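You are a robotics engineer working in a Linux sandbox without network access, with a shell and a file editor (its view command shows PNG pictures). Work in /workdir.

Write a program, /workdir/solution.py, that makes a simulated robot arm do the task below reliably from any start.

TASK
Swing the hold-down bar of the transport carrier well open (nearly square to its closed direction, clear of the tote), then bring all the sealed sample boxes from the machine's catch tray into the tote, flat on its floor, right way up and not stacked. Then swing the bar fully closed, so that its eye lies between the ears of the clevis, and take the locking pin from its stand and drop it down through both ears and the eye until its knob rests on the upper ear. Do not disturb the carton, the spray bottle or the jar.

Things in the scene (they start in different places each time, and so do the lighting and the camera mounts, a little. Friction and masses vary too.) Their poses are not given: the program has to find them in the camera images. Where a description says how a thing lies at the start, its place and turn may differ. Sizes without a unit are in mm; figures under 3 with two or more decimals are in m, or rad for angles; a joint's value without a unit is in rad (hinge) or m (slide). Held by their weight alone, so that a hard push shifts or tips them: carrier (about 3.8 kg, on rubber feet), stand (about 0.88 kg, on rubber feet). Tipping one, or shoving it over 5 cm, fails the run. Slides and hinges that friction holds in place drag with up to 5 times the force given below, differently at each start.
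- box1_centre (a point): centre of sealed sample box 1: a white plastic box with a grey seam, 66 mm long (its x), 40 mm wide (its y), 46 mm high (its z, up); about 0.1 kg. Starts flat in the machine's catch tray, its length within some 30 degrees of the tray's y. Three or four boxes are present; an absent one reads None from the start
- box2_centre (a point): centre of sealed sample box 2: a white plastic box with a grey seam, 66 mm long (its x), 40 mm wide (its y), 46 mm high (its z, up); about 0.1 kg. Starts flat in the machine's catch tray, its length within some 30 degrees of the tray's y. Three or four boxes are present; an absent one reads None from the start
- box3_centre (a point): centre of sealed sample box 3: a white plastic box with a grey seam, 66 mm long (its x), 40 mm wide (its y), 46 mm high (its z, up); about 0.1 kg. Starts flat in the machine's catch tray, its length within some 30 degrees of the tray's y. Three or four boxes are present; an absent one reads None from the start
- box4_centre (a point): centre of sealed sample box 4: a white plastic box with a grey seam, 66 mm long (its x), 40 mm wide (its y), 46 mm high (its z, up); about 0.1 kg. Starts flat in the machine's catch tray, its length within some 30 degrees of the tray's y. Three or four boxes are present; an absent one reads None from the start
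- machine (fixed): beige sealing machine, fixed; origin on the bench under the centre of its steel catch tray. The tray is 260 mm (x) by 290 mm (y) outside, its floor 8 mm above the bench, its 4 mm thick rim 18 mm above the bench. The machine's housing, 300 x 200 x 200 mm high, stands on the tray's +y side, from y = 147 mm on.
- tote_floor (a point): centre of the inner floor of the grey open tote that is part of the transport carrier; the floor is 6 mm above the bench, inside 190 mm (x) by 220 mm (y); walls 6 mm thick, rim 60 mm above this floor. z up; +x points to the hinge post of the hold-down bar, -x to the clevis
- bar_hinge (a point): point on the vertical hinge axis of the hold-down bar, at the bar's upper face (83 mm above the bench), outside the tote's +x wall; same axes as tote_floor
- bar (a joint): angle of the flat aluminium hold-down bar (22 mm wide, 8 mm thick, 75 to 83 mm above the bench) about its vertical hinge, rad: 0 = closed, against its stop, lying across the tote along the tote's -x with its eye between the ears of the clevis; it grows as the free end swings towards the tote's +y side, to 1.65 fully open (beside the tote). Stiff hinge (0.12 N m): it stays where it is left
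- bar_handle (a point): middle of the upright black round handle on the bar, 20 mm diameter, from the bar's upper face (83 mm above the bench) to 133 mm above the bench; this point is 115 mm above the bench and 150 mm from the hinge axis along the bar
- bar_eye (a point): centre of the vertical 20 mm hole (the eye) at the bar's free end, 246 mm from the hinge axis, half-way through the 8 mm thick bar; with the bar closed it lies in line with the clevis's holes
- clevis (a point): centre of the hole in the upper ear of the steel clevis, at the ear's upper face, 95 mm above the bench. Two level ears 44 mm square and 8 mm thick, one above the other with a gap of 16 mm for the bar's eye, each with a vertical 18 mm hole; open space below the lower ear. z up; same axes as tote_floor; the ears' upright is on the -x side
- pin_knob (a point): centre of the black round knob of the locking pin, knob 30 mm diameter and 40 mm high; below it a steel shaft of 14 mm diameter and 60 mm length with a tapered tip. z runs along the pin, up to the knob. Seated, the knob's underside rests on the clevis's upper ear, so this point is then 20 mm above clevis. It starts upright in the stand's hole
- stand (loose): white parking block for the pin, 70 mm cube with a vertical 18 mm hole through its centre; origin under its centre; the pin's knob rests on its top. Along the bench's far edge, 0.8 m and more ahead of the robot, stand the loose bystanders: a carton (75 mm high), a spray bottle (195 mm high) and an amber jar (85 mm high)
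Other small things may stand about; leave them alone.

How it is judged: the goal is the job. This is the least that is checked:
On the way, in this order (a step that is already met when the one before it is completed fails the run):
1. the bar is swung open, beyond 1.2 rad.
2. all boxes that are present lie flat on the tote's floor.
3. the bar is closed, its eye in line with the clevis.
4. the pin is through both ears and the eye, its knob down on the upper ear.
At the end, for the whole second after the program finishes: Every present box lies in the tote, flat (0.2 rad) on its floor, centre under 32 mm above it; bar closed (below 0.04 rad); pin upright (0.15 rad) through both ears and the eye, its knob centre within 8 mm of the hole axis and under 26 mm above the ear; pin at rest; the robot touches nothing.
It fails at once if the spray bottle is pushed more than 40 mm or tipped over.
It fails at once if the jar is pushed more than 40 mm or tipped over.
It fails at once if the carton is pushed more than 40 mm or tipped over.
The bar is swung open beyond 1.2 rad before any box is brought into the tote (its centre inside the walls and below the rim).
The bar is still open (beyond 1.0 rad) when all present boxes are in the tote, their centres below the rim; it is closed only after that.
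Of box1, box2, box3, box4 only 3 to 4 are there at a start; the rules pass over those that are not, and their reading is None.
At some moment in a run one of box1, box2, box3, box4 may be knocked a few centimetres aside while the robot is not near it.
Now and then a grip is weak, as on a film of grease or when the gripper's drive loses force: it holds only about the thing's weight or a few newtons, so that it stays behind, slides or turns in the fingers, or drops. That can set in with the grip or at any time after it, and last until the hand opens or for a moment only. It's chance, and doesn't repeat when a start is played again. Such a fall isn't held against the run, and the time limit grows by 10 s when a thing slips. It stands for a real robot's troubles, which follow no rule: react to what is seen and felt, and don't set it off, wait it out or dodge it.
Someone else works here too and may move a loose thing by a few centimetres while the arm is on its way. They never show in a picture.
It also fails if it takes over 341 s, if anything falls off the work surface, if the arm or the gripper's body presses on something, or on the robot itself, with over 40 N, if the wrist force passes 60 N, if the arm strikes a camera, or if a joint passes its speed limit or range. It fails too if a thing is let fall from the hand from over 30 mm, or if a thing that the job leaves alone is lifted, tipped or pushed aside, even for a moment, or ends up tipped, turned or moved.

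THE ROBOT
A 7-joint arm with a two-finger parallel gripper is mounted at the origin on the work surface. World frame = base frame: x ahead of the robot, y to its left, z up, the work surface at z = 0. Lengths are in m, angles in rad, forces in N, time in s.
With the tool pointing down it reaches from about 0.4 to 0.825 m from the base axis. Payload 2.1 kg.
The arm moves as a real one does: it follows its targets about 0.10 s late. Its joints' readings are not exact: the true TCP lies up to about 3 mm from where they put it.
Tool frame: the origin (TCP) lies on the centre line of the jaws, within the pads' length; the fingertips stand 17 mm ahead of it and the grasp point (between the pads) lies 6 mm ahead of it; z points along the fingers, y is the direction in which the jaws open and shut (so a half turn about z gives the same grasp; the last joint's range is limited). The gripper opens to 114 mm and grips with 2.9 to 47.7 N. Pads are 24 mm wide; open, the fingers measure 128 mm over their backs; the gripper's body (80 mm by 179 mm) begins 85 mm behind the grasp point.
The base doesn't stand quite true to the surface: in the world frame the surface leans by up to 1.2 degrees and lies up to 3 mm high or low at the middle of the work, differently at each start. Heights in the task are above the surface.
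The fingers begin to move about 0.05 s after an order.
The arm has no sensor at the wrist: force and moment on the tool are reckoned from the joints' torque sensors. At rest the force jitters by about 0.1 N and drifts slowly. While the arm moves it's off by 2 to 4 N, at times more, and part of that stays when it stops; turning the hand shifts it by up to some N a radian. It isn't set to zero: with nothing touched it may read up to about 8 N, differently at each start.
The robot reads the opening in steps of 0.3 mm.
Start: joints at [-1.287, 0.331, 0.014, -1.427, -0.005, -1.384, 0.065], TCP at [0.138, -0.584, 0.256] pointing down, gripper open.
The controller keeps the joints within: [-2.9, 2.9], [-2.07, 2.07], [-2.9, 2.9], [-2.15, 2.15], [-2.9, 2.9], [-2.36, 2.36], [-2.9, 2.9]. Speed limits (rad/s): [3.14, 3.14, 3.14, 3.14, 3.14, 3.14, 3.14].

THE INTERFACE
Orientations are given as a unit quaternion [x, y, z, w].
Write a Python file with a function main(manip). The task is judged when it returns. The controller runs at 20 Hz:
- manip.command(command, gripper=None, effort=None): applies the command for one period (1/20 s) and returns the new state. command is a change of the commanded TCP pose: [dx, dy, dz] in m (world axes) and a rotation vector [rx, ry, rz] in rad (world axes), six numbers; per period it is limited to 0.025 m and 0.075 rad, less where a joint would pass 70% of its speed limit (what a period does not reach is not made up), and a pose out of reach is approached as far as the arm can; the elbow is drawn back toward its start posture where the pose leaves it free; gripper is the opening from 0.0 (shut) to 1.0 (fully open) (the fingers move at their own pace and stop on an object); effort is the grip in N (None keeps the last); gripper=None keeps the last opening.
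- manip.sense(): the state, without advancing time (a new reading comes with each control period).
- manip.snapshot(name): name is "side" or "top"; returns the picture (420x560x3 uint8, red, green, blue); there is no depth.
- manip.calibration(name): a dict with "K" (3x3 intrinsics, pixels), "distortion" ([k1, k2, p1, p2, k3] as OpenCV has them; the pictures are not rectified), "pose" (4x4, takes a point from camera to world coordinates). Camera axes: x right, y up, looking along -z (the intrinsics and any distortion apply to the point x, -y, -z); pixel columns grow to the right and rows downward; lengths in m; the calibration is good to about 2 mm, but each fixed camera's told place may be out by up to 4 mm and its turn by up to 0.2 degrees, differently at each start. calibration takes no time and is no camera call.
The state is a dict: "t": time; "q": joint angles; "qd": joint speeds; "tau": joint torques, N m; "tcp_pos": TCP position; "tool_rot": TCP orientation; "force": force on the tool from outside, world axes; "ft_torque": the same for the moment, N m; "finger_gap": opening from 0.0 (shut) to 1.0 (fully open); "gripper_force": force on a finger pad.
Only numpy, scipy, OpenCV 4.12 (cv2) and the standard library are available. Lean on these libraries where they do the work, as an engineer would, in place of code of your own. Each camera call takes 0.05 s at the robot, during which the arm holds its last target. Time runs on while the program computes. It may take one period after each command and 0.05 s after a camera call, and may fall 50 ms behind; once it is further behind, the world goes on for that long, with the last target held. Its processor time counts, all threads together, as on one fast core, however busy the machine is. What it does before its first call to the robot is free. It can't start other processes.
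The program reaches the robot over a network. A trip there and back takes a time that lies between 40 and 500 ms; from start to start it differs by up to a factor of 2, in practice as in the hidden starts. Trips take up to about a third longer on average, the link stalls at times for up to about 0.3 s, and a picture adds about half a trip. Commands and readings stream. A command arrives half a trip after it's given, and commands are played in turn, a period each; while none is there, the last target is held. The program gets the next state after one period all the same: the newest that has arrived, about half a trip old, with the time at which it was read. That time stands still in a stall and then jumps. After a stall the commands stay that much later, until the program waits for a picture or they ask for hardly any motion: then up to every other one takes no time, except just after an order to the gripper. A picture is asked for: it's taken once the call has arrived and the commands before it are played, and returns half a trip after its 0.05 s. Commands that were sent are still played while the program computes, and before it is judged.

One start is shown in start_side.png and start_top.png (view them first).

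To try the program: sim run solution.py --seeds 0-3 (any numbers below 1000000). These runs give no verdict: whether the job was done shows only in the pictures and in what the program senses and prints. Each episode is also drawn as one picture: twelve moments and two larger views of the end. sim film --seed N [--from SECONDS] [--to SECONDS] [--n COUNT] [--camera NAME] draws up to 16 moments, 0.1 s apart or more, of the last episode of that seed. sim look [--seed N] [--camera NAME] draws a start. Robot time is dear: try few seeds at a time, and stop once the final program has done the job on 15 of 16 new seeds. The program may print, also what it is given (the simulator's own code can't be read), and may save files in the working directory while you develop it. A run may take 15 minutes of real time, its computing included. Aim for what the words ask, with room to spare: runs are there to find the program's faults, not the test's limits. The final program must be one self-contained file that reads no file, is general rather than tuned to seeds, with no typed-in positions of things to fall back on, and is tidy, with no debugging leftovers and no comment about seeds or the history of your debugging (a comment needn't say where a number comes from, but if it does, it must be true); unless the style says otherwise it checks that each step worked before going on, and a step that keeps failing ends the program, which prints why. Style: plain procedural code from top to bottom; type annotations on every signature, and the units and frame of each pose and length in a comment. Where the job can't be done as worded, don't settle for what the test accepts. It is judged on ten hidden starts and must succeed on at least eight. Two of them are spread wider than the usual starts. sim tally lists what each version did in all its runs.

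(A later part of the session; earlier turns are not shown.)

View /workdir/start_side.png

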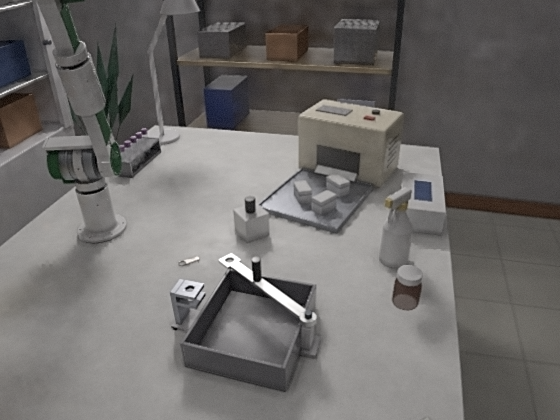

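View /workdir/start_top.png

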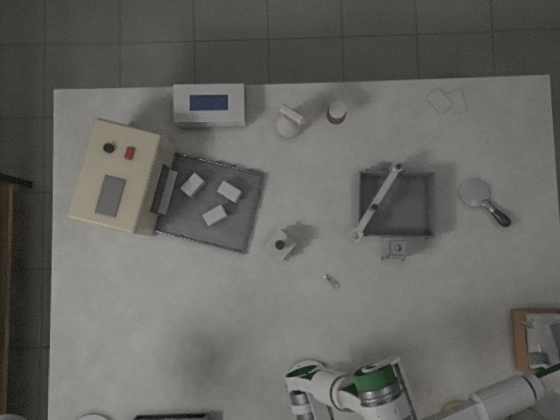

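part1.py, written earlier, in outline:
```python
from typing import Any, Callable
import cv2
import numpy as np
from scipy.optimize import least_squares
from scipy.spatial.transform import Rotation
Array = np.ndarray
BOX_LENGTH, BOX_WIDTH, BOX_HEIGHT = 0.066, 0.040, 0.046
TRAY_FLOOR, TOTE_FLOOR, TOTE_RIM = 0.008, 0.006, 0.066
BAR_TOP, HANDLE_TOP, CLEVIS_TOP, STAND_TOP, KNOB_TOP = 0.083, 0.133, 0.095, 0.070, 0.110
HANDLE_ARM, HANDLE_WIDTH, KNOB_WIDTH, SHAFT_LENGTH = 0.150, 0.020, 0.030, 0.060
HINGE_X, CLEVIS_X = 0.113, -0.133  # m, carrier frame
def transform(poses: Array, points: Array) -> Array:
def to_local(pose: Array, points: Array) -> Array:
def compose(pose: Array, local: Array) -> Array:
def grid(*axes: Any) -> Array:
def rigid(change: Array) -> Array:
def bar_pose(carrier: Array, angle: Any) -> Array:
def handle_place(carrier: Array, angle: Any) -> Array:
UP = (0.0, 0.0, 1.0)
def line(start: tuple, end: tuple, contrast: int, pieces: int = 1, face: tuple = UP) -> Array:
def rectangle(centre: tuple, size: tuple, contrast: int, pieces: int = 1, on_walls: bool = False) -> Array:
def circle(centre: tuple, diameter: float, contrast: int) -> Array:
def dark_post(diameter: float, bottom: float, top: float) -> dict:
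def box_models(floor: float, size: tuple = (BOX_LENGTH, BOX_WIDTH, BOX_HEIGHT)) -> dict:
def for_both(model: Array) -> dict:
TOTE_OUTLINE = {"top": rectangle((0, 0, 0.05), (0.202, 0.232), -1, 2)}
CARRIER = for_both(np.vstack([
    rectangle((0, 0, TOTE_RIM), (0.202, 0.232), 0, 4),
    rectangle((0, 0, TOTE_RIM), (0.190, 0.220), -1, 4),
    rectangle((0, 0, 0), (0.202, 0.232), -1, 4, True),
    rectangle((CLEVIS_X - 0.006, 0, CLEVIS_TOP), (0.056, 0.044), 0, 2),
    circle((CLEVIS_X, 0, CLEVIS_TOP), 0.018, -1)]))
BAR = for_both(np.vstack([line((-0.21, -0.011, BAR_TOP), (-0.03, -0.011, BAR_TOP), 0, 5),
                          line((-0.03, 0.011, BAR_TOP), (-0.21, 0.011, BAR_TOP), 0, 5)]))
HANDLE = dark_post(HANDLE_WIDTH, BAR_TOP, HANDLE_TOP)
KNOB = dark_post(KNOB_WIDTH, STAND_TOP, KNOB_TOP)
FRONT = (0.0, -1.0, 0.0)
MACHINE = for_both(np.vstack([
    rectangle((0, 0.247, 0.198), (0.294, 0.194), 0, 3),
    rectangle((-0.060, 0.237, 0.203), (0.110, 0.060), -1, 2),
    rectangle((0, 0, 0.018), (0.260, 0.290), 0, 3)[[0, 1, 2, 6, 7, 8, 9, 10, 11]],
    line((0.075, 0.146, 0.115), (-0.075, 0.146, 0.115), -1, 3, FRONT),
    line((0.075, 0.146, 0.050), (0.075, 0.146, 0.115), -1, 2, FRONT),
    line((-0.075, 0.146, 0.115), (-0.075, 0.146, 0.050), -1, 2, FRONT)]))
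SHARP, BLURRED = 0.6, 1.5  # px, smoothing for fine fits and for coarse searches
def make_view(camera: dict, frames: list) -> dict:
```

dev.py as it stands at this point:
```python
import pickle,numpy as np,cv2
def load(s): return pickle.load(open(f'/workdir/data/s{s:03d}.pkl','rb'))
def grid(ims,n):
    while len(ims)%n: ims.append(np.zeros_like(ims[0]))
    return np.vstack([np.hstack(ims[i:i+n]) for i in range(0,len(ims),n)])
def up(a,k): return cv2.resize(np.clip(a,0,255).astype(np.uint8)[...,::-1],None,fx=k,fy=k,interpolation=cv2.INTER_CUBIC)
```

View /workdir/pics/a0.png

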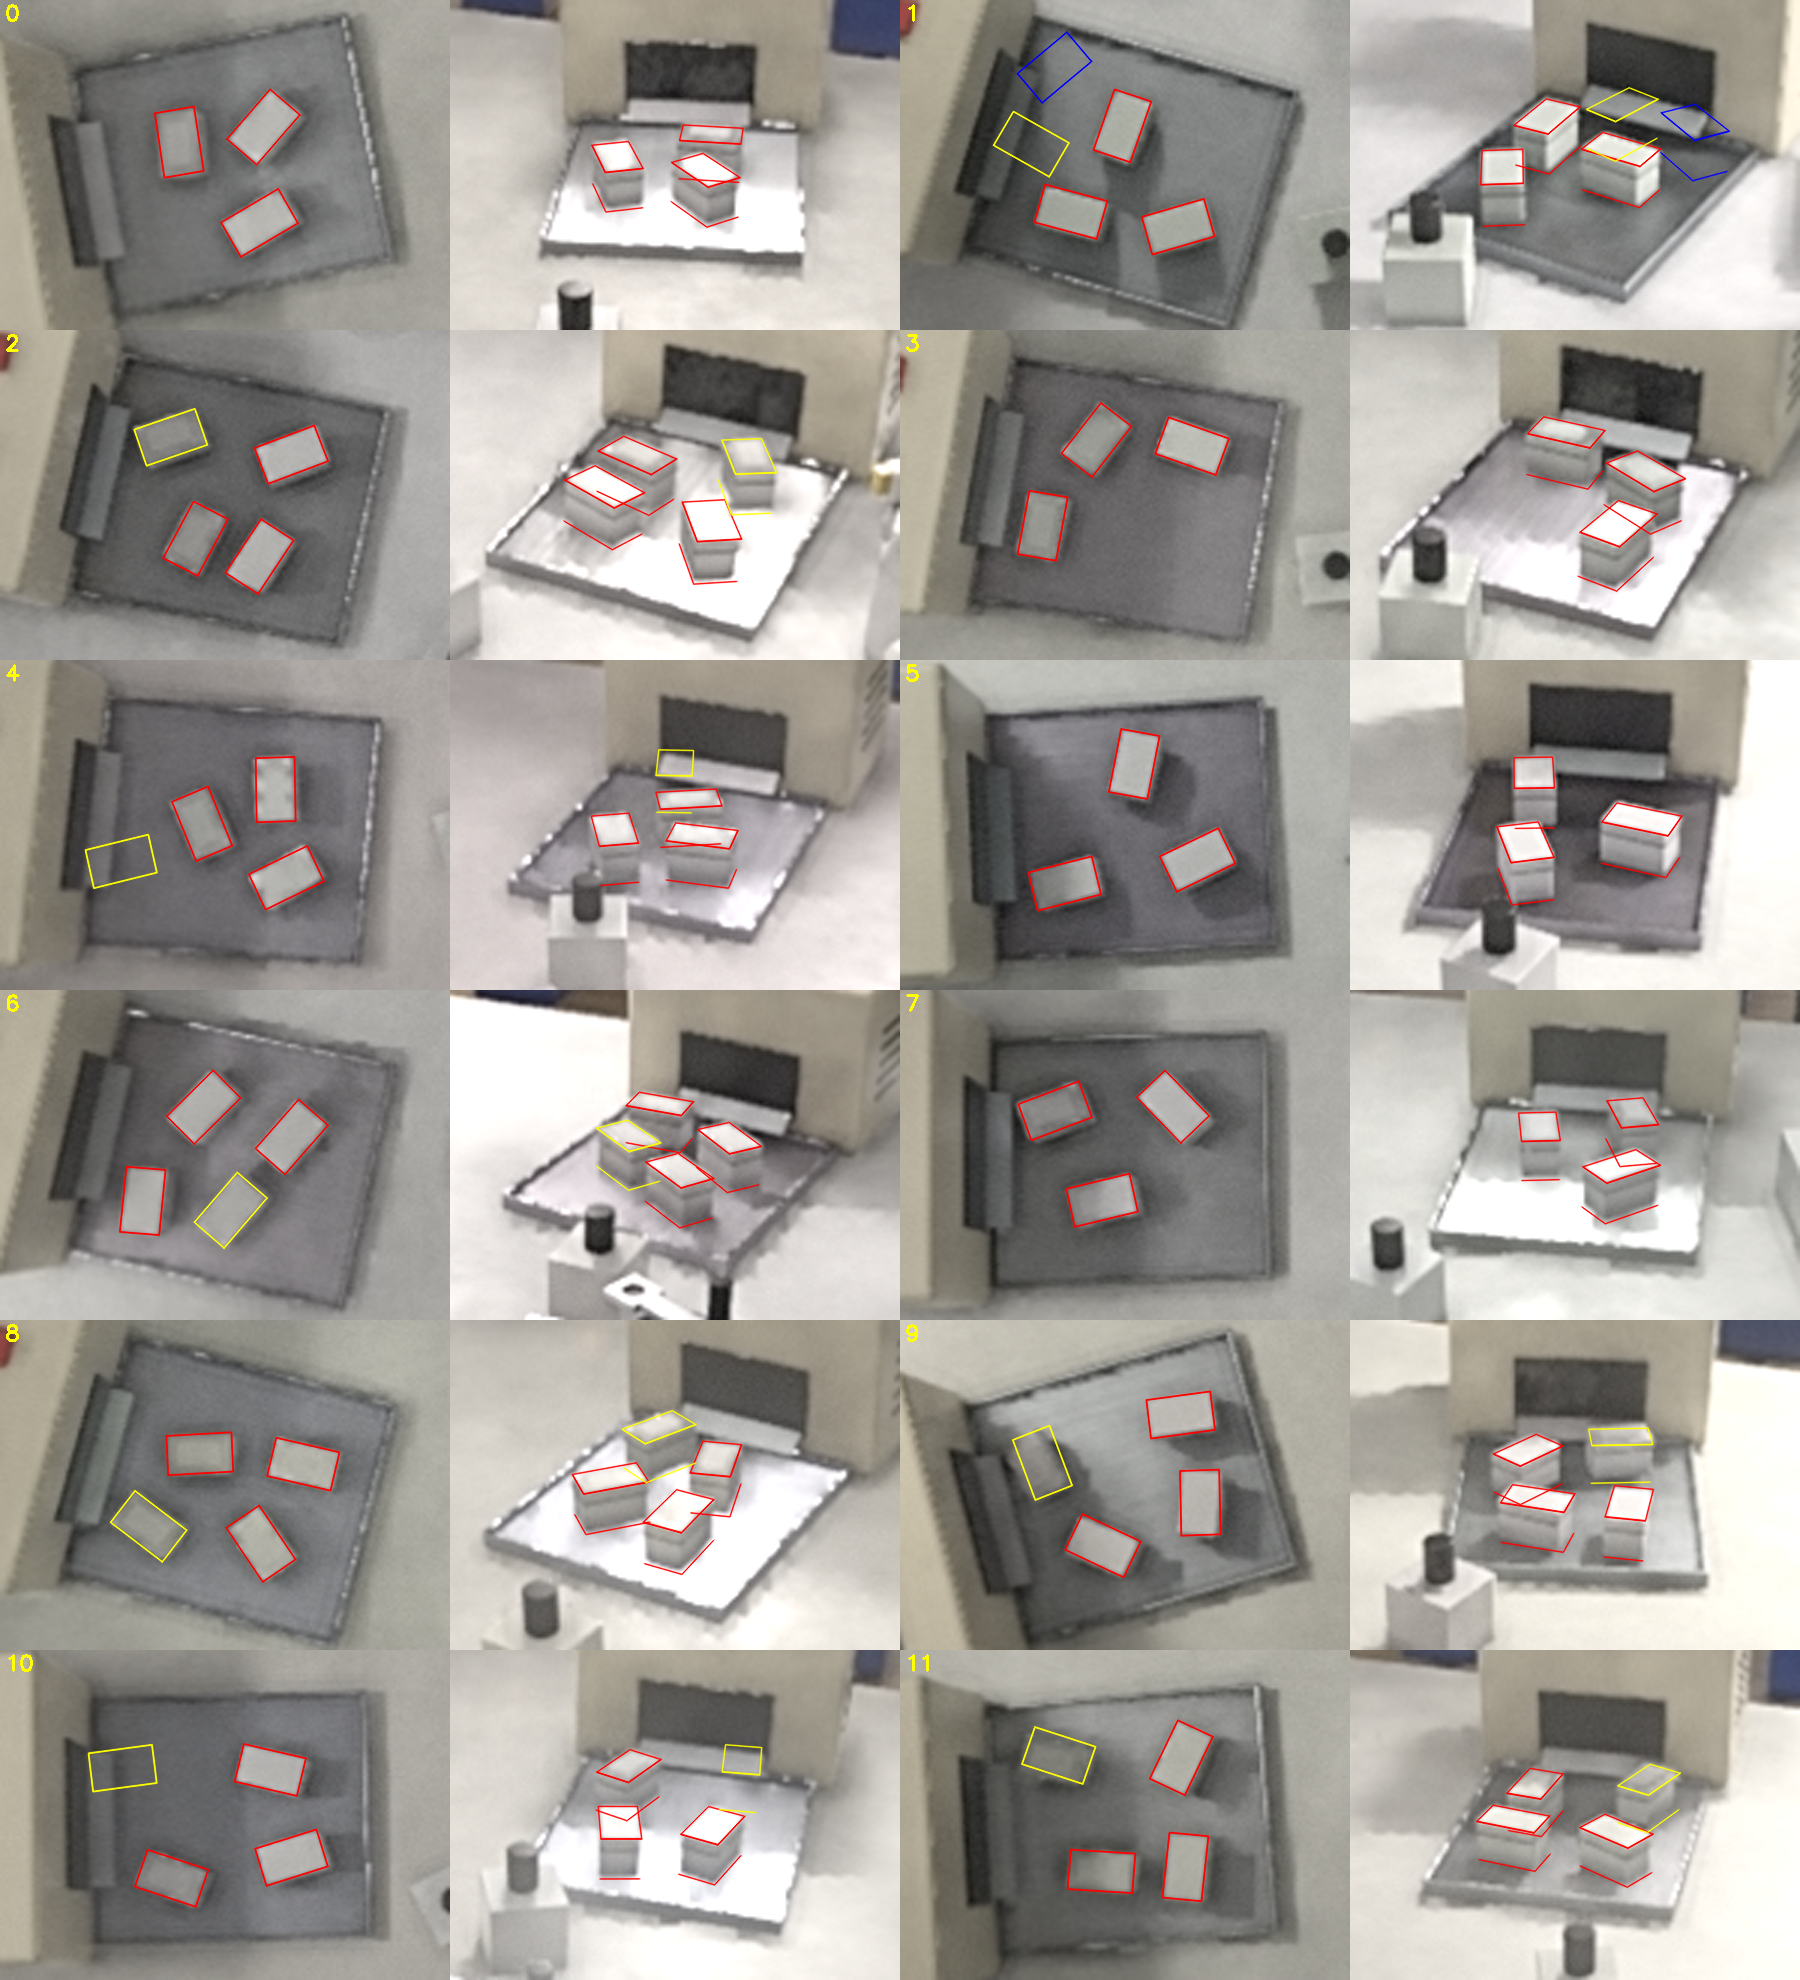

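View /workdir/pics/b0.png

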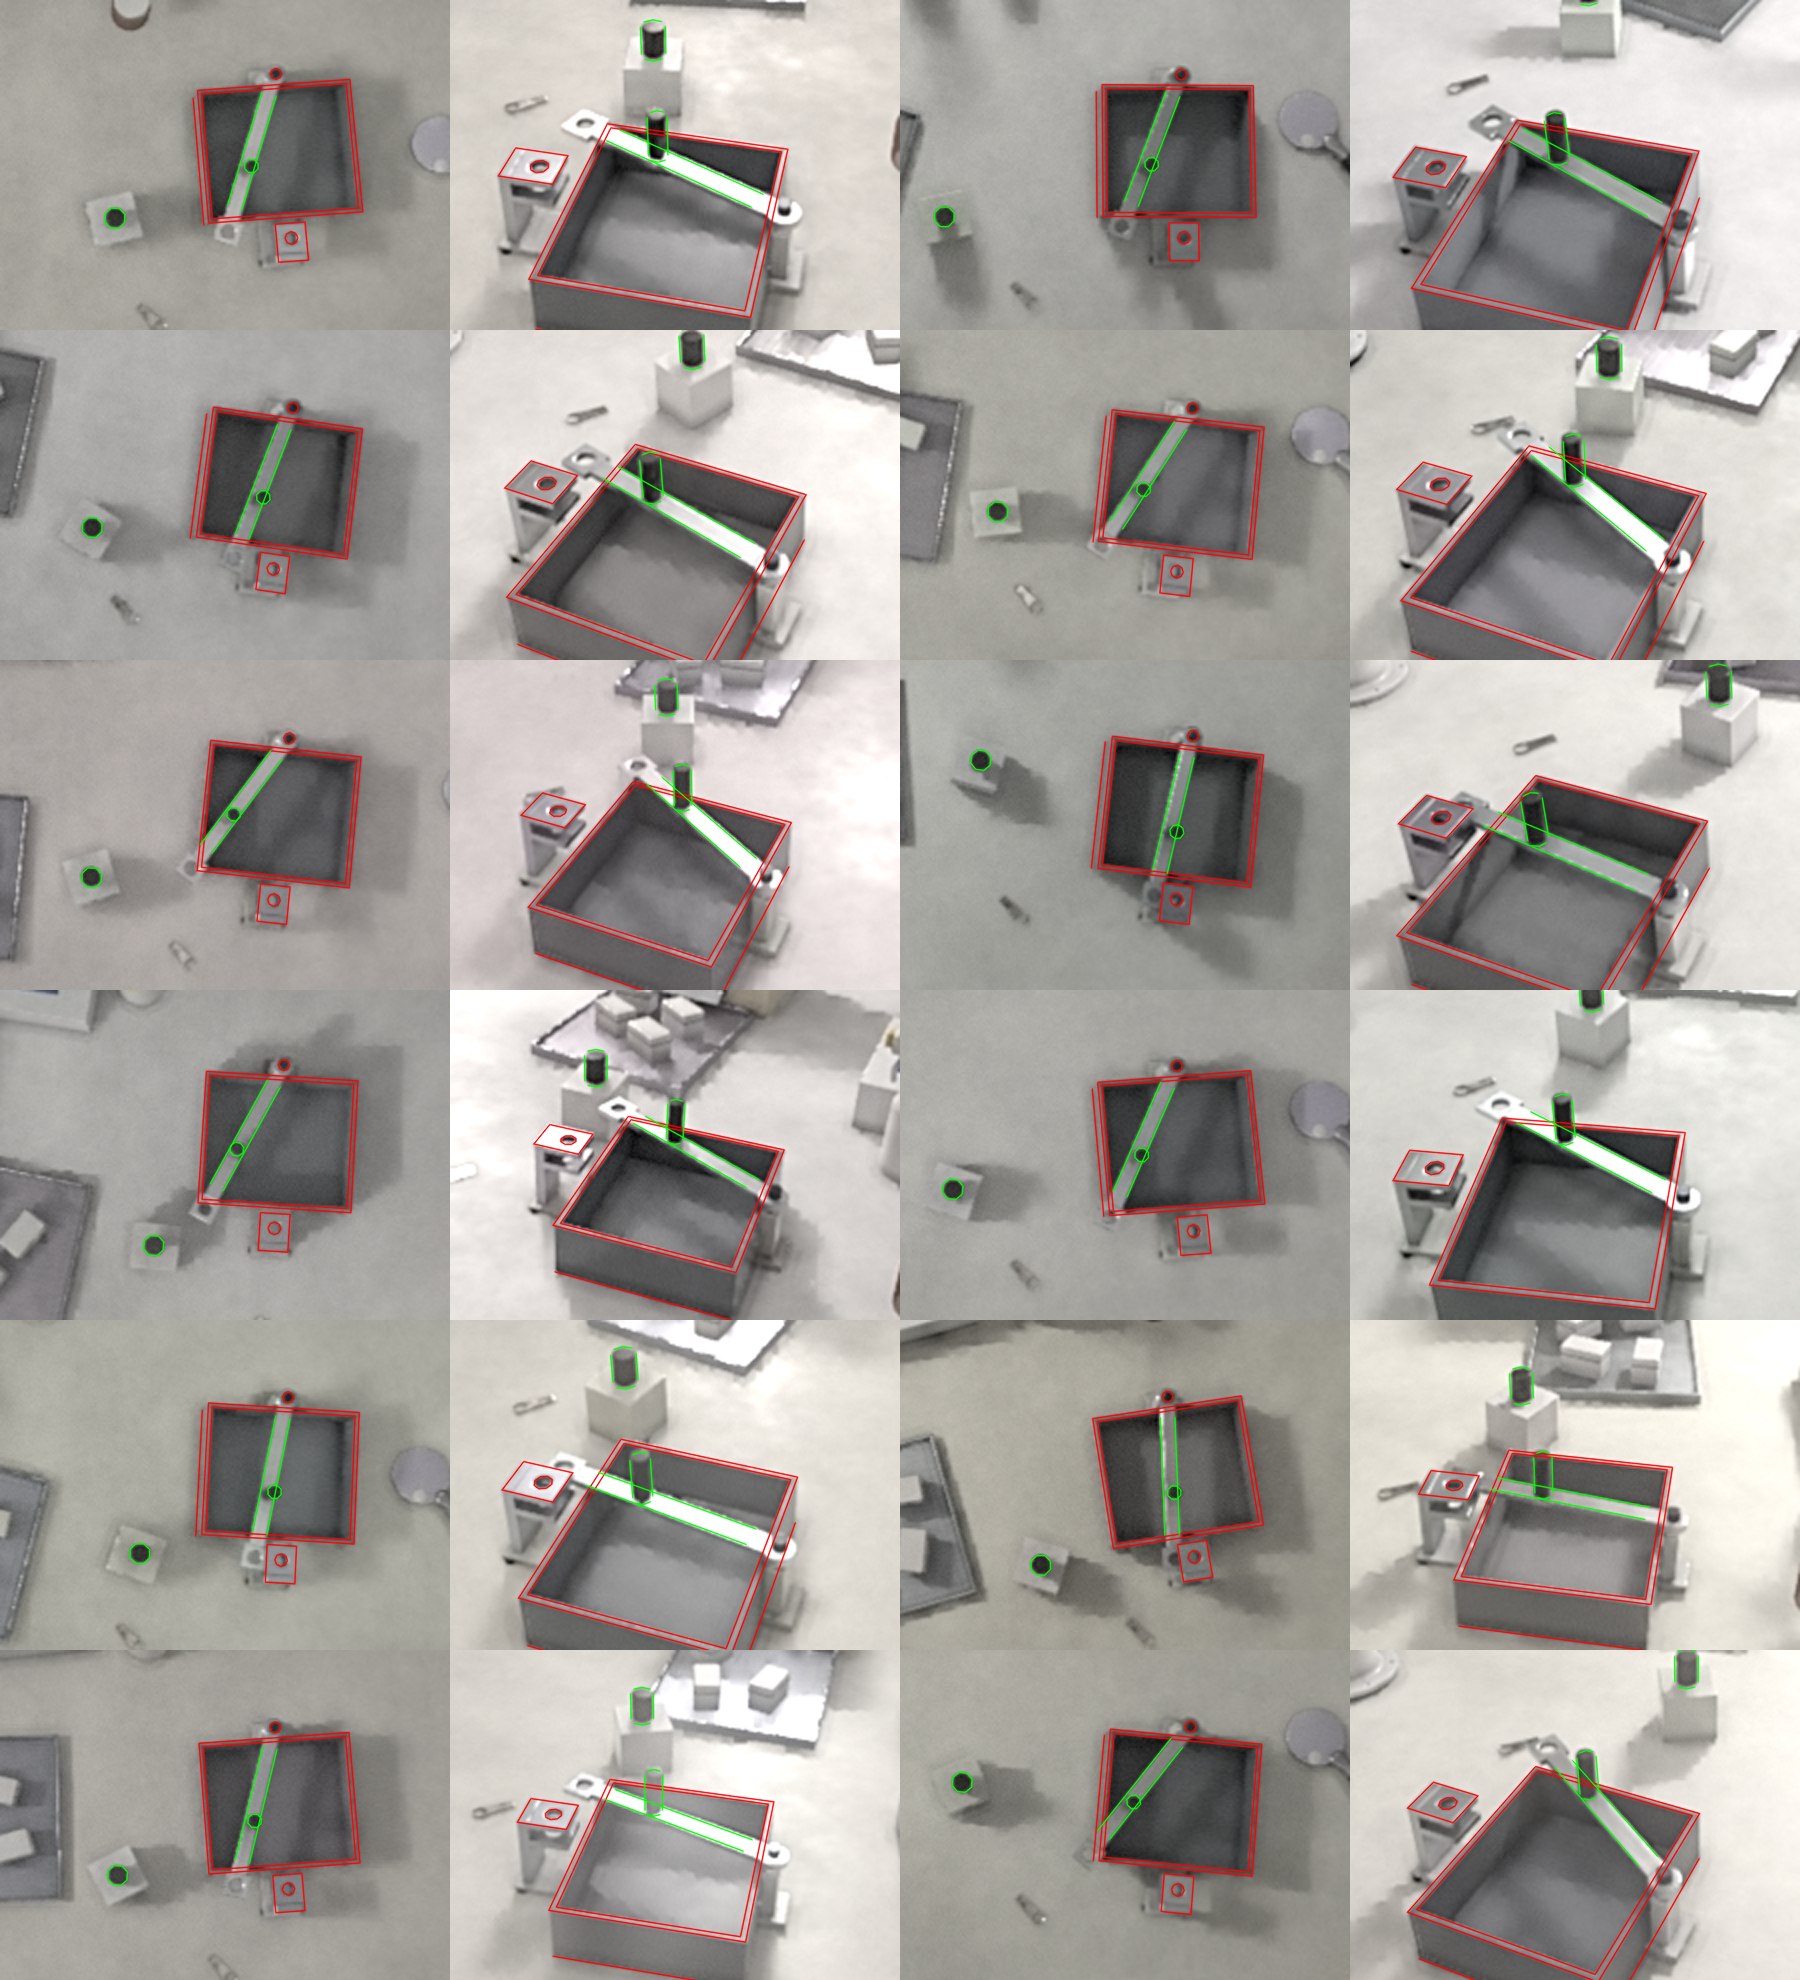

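View /workdir/pics/a1.png

View /workdir/pics/a2.png

```bash
cd /workdir; cat > t4.py <<'E'
from part1 import *
from dev import load,up,pickle
F=pickle.load(open('data/fit2.pkl','rb')); A=[]
for s in range(36):
    cams,bench,car,mac,a,kn,B=F[s]; d=load(s); v=make_view(cams['side'],d['side'])
    p=min(B[:3],key=lambda b:b[0][1])[0].copy()
    c=to_local(p,v['pose'][:3,3])
    if abs(c[1])<abs(c[0])*.6: continue
    zs=np.arange(-.015,.06,.002); pts=grid(zs+TRAY_FLOOR,np.linspace(-.02,.02,9),[.02*np.sign(c[1])])[:,[1,2,0]].reshape(len(zs),9,3)
    pr=sample(v['brightness'],project(v,transform(p,pts))).mean(1); A.append(pr-pr[12:26].mean())
for z,m,sd in zip(zs,np.mean(A,0),np.std(A,0)): print(round(z*1e3),round(m,2),round(sd,2))
E
python3 t4.py
```

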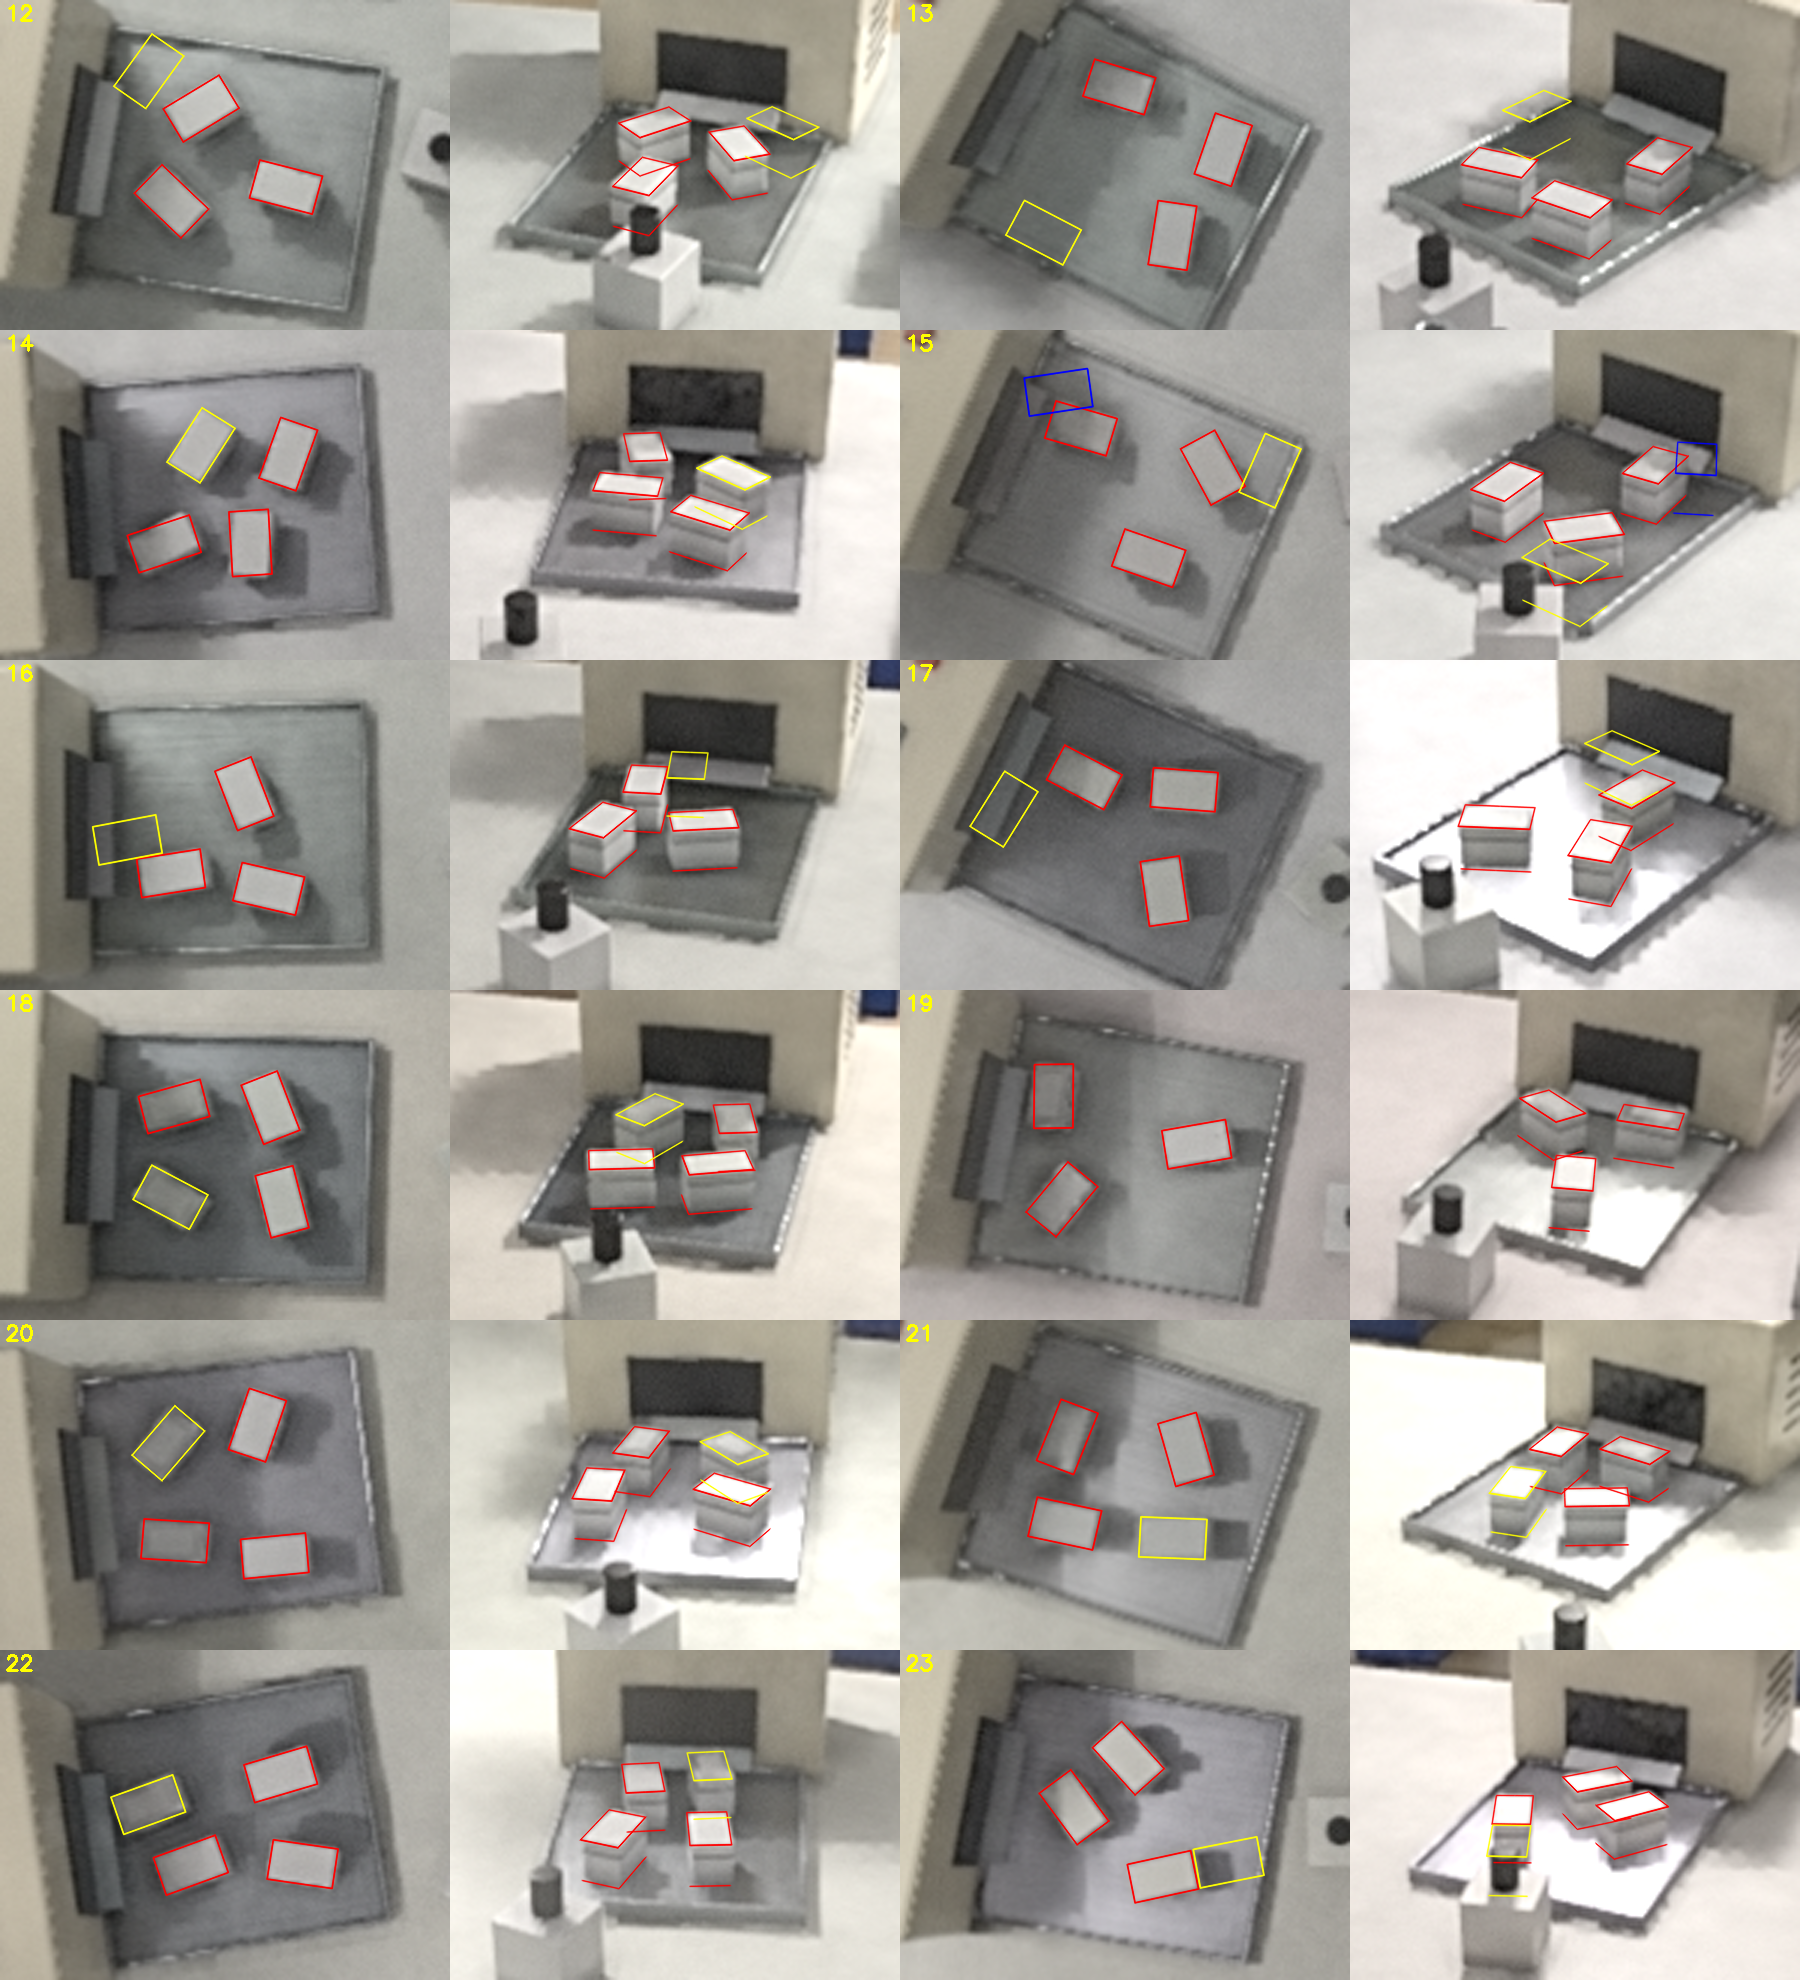

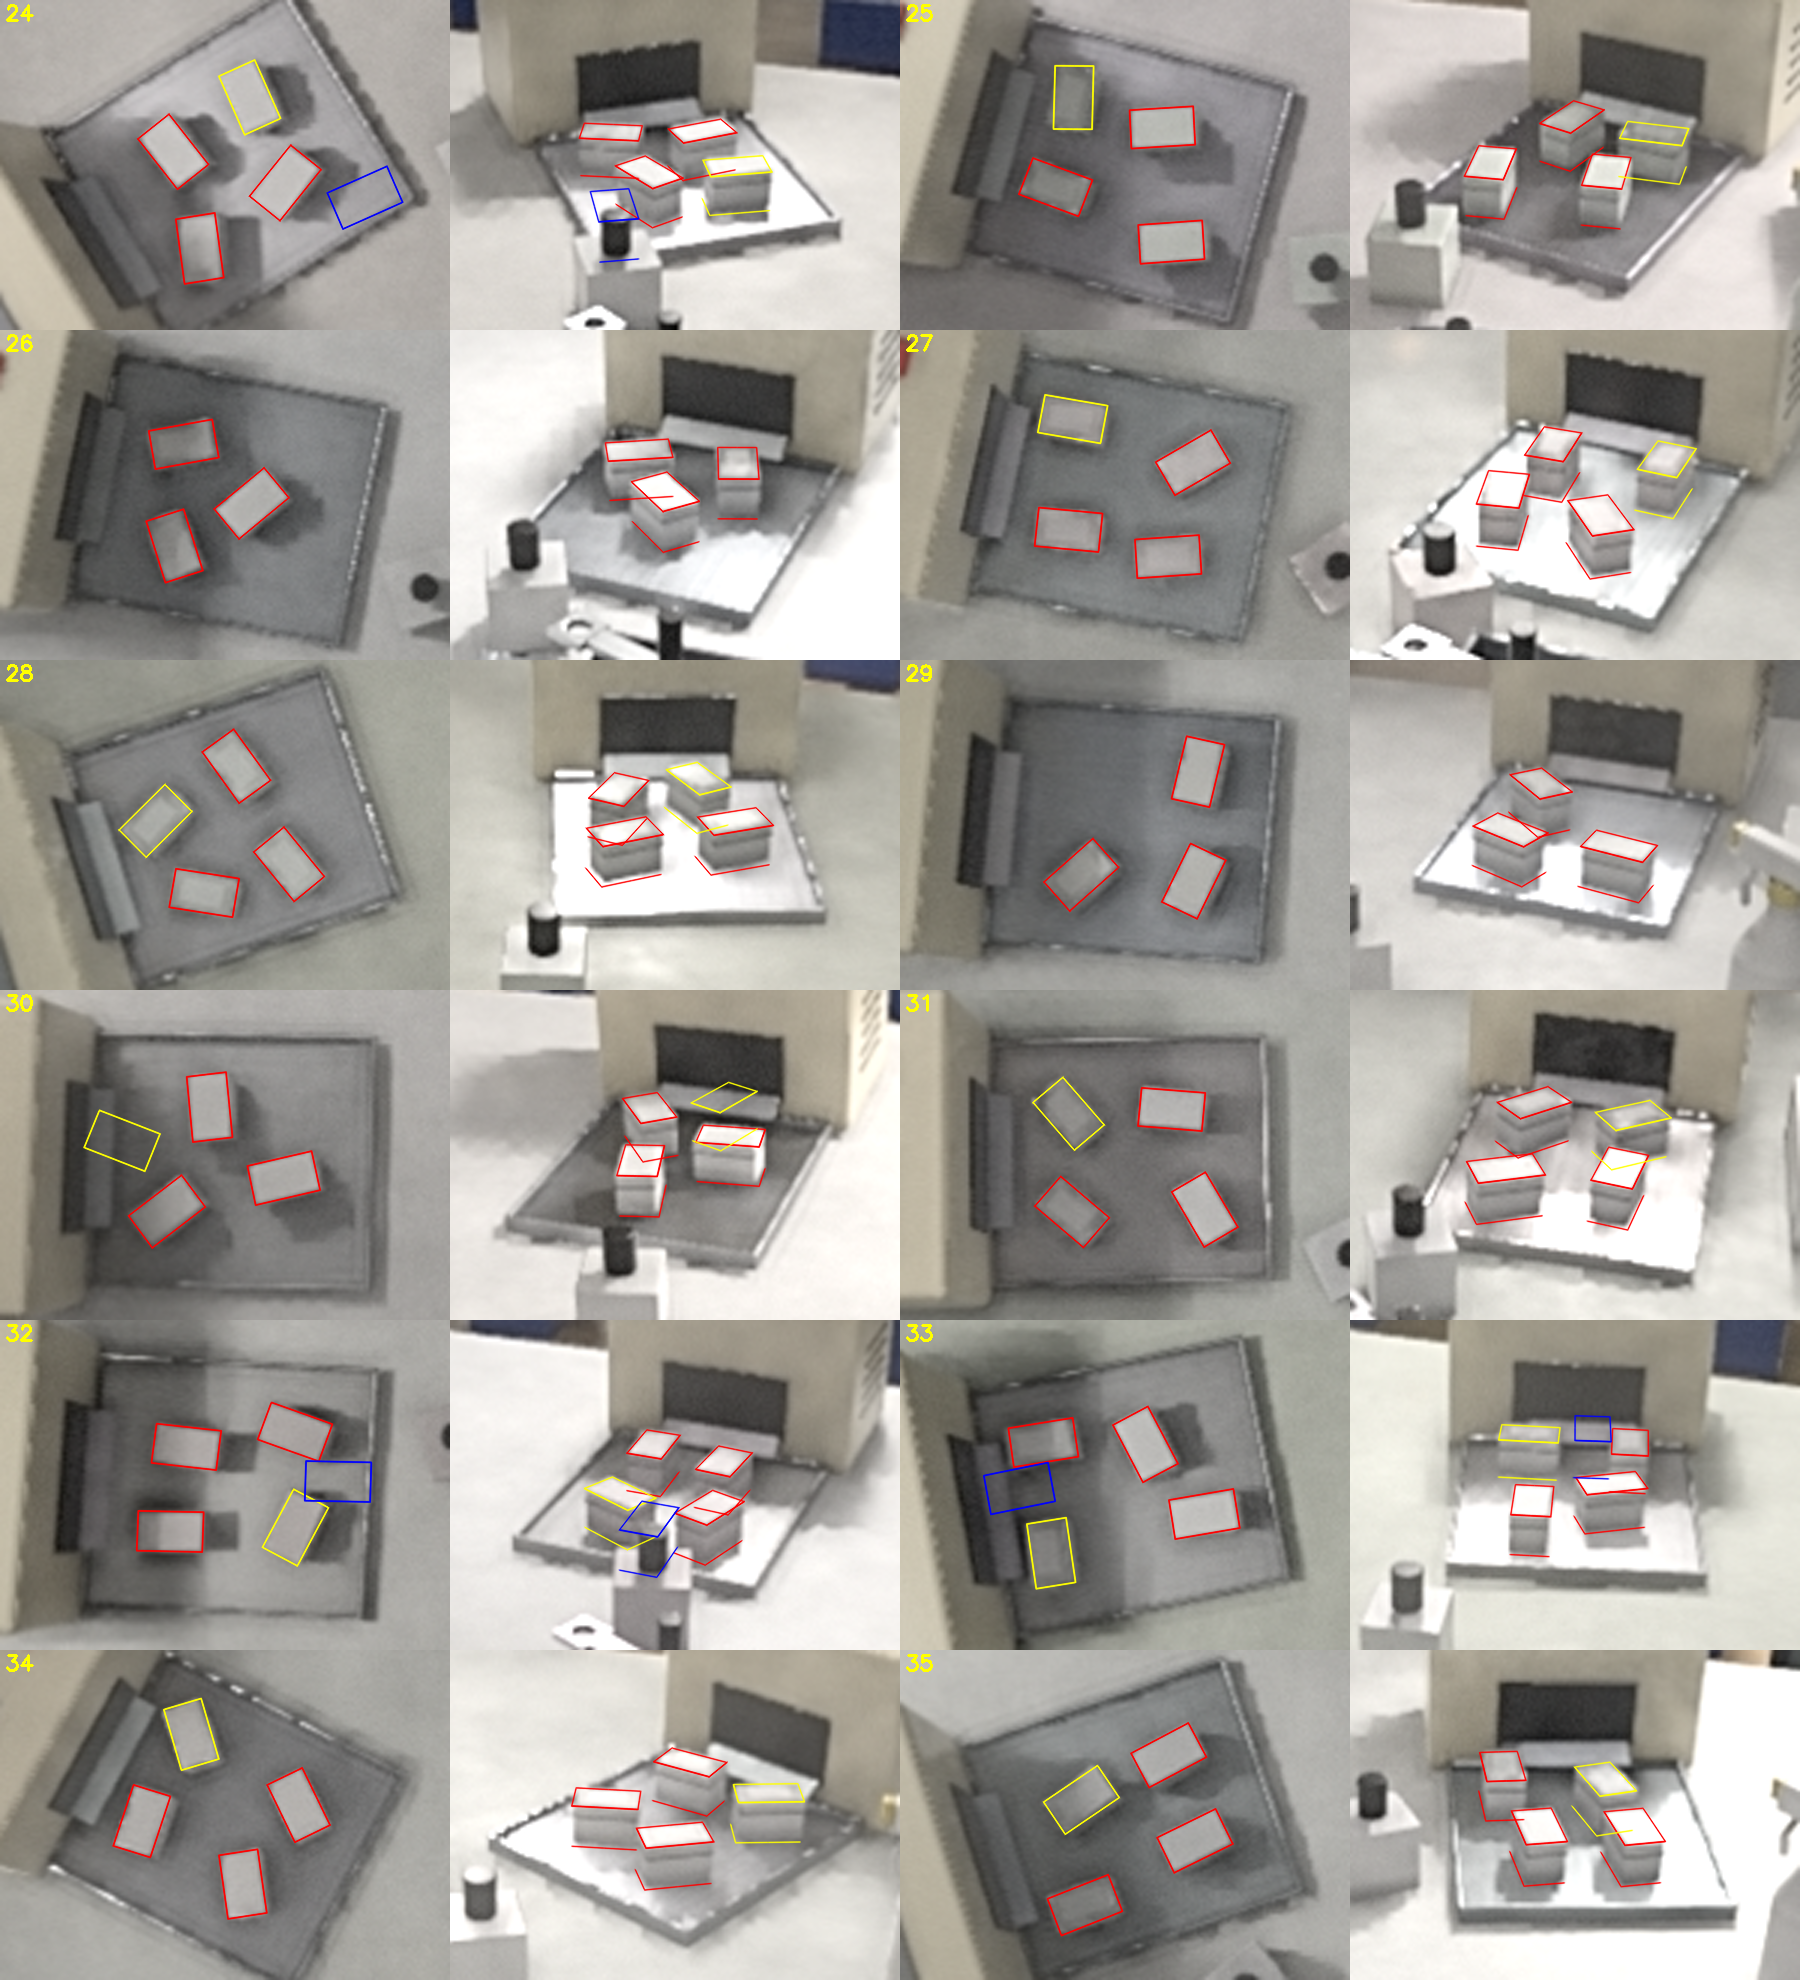

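```text
-15 0.12 0.32
-13 0.09 0.32
-11 0.06 0.32
-9 0.04 0.33
-7 0.01 0.35
-5 -0.02 0.37
-3 -0.04 0.38
-1 -0.06 0.36
1 -0.06 0.31
3 -0.07 0.22
5 -0.08 0.12
7 -0.09 0.04
9 -0.09 0.03
11 -0.07 0.03
13 -0.05 0.02
15 -0.02 0.02
17 0.01 0.02
19 0.03 0.02
21 0.05 0.02
23 0.06 0.02
25 0.07 0.01
27 0.07 0.01
29 0.04 0.03
31 -0.01 0.03
33 -0.05 0.03
35 -0.05 0.02
37 -0.01 0.02
39 0.03 0.02
41 0.06 0.02
43 0.11 0.03
45 0.2 0.05
47 0.31 0.06
49 0.4 0.07
51 0.44 0.07
53 0.46 0.08
55 0.45 0.09
57 0.44 0.1
59 0.42 0.11
```

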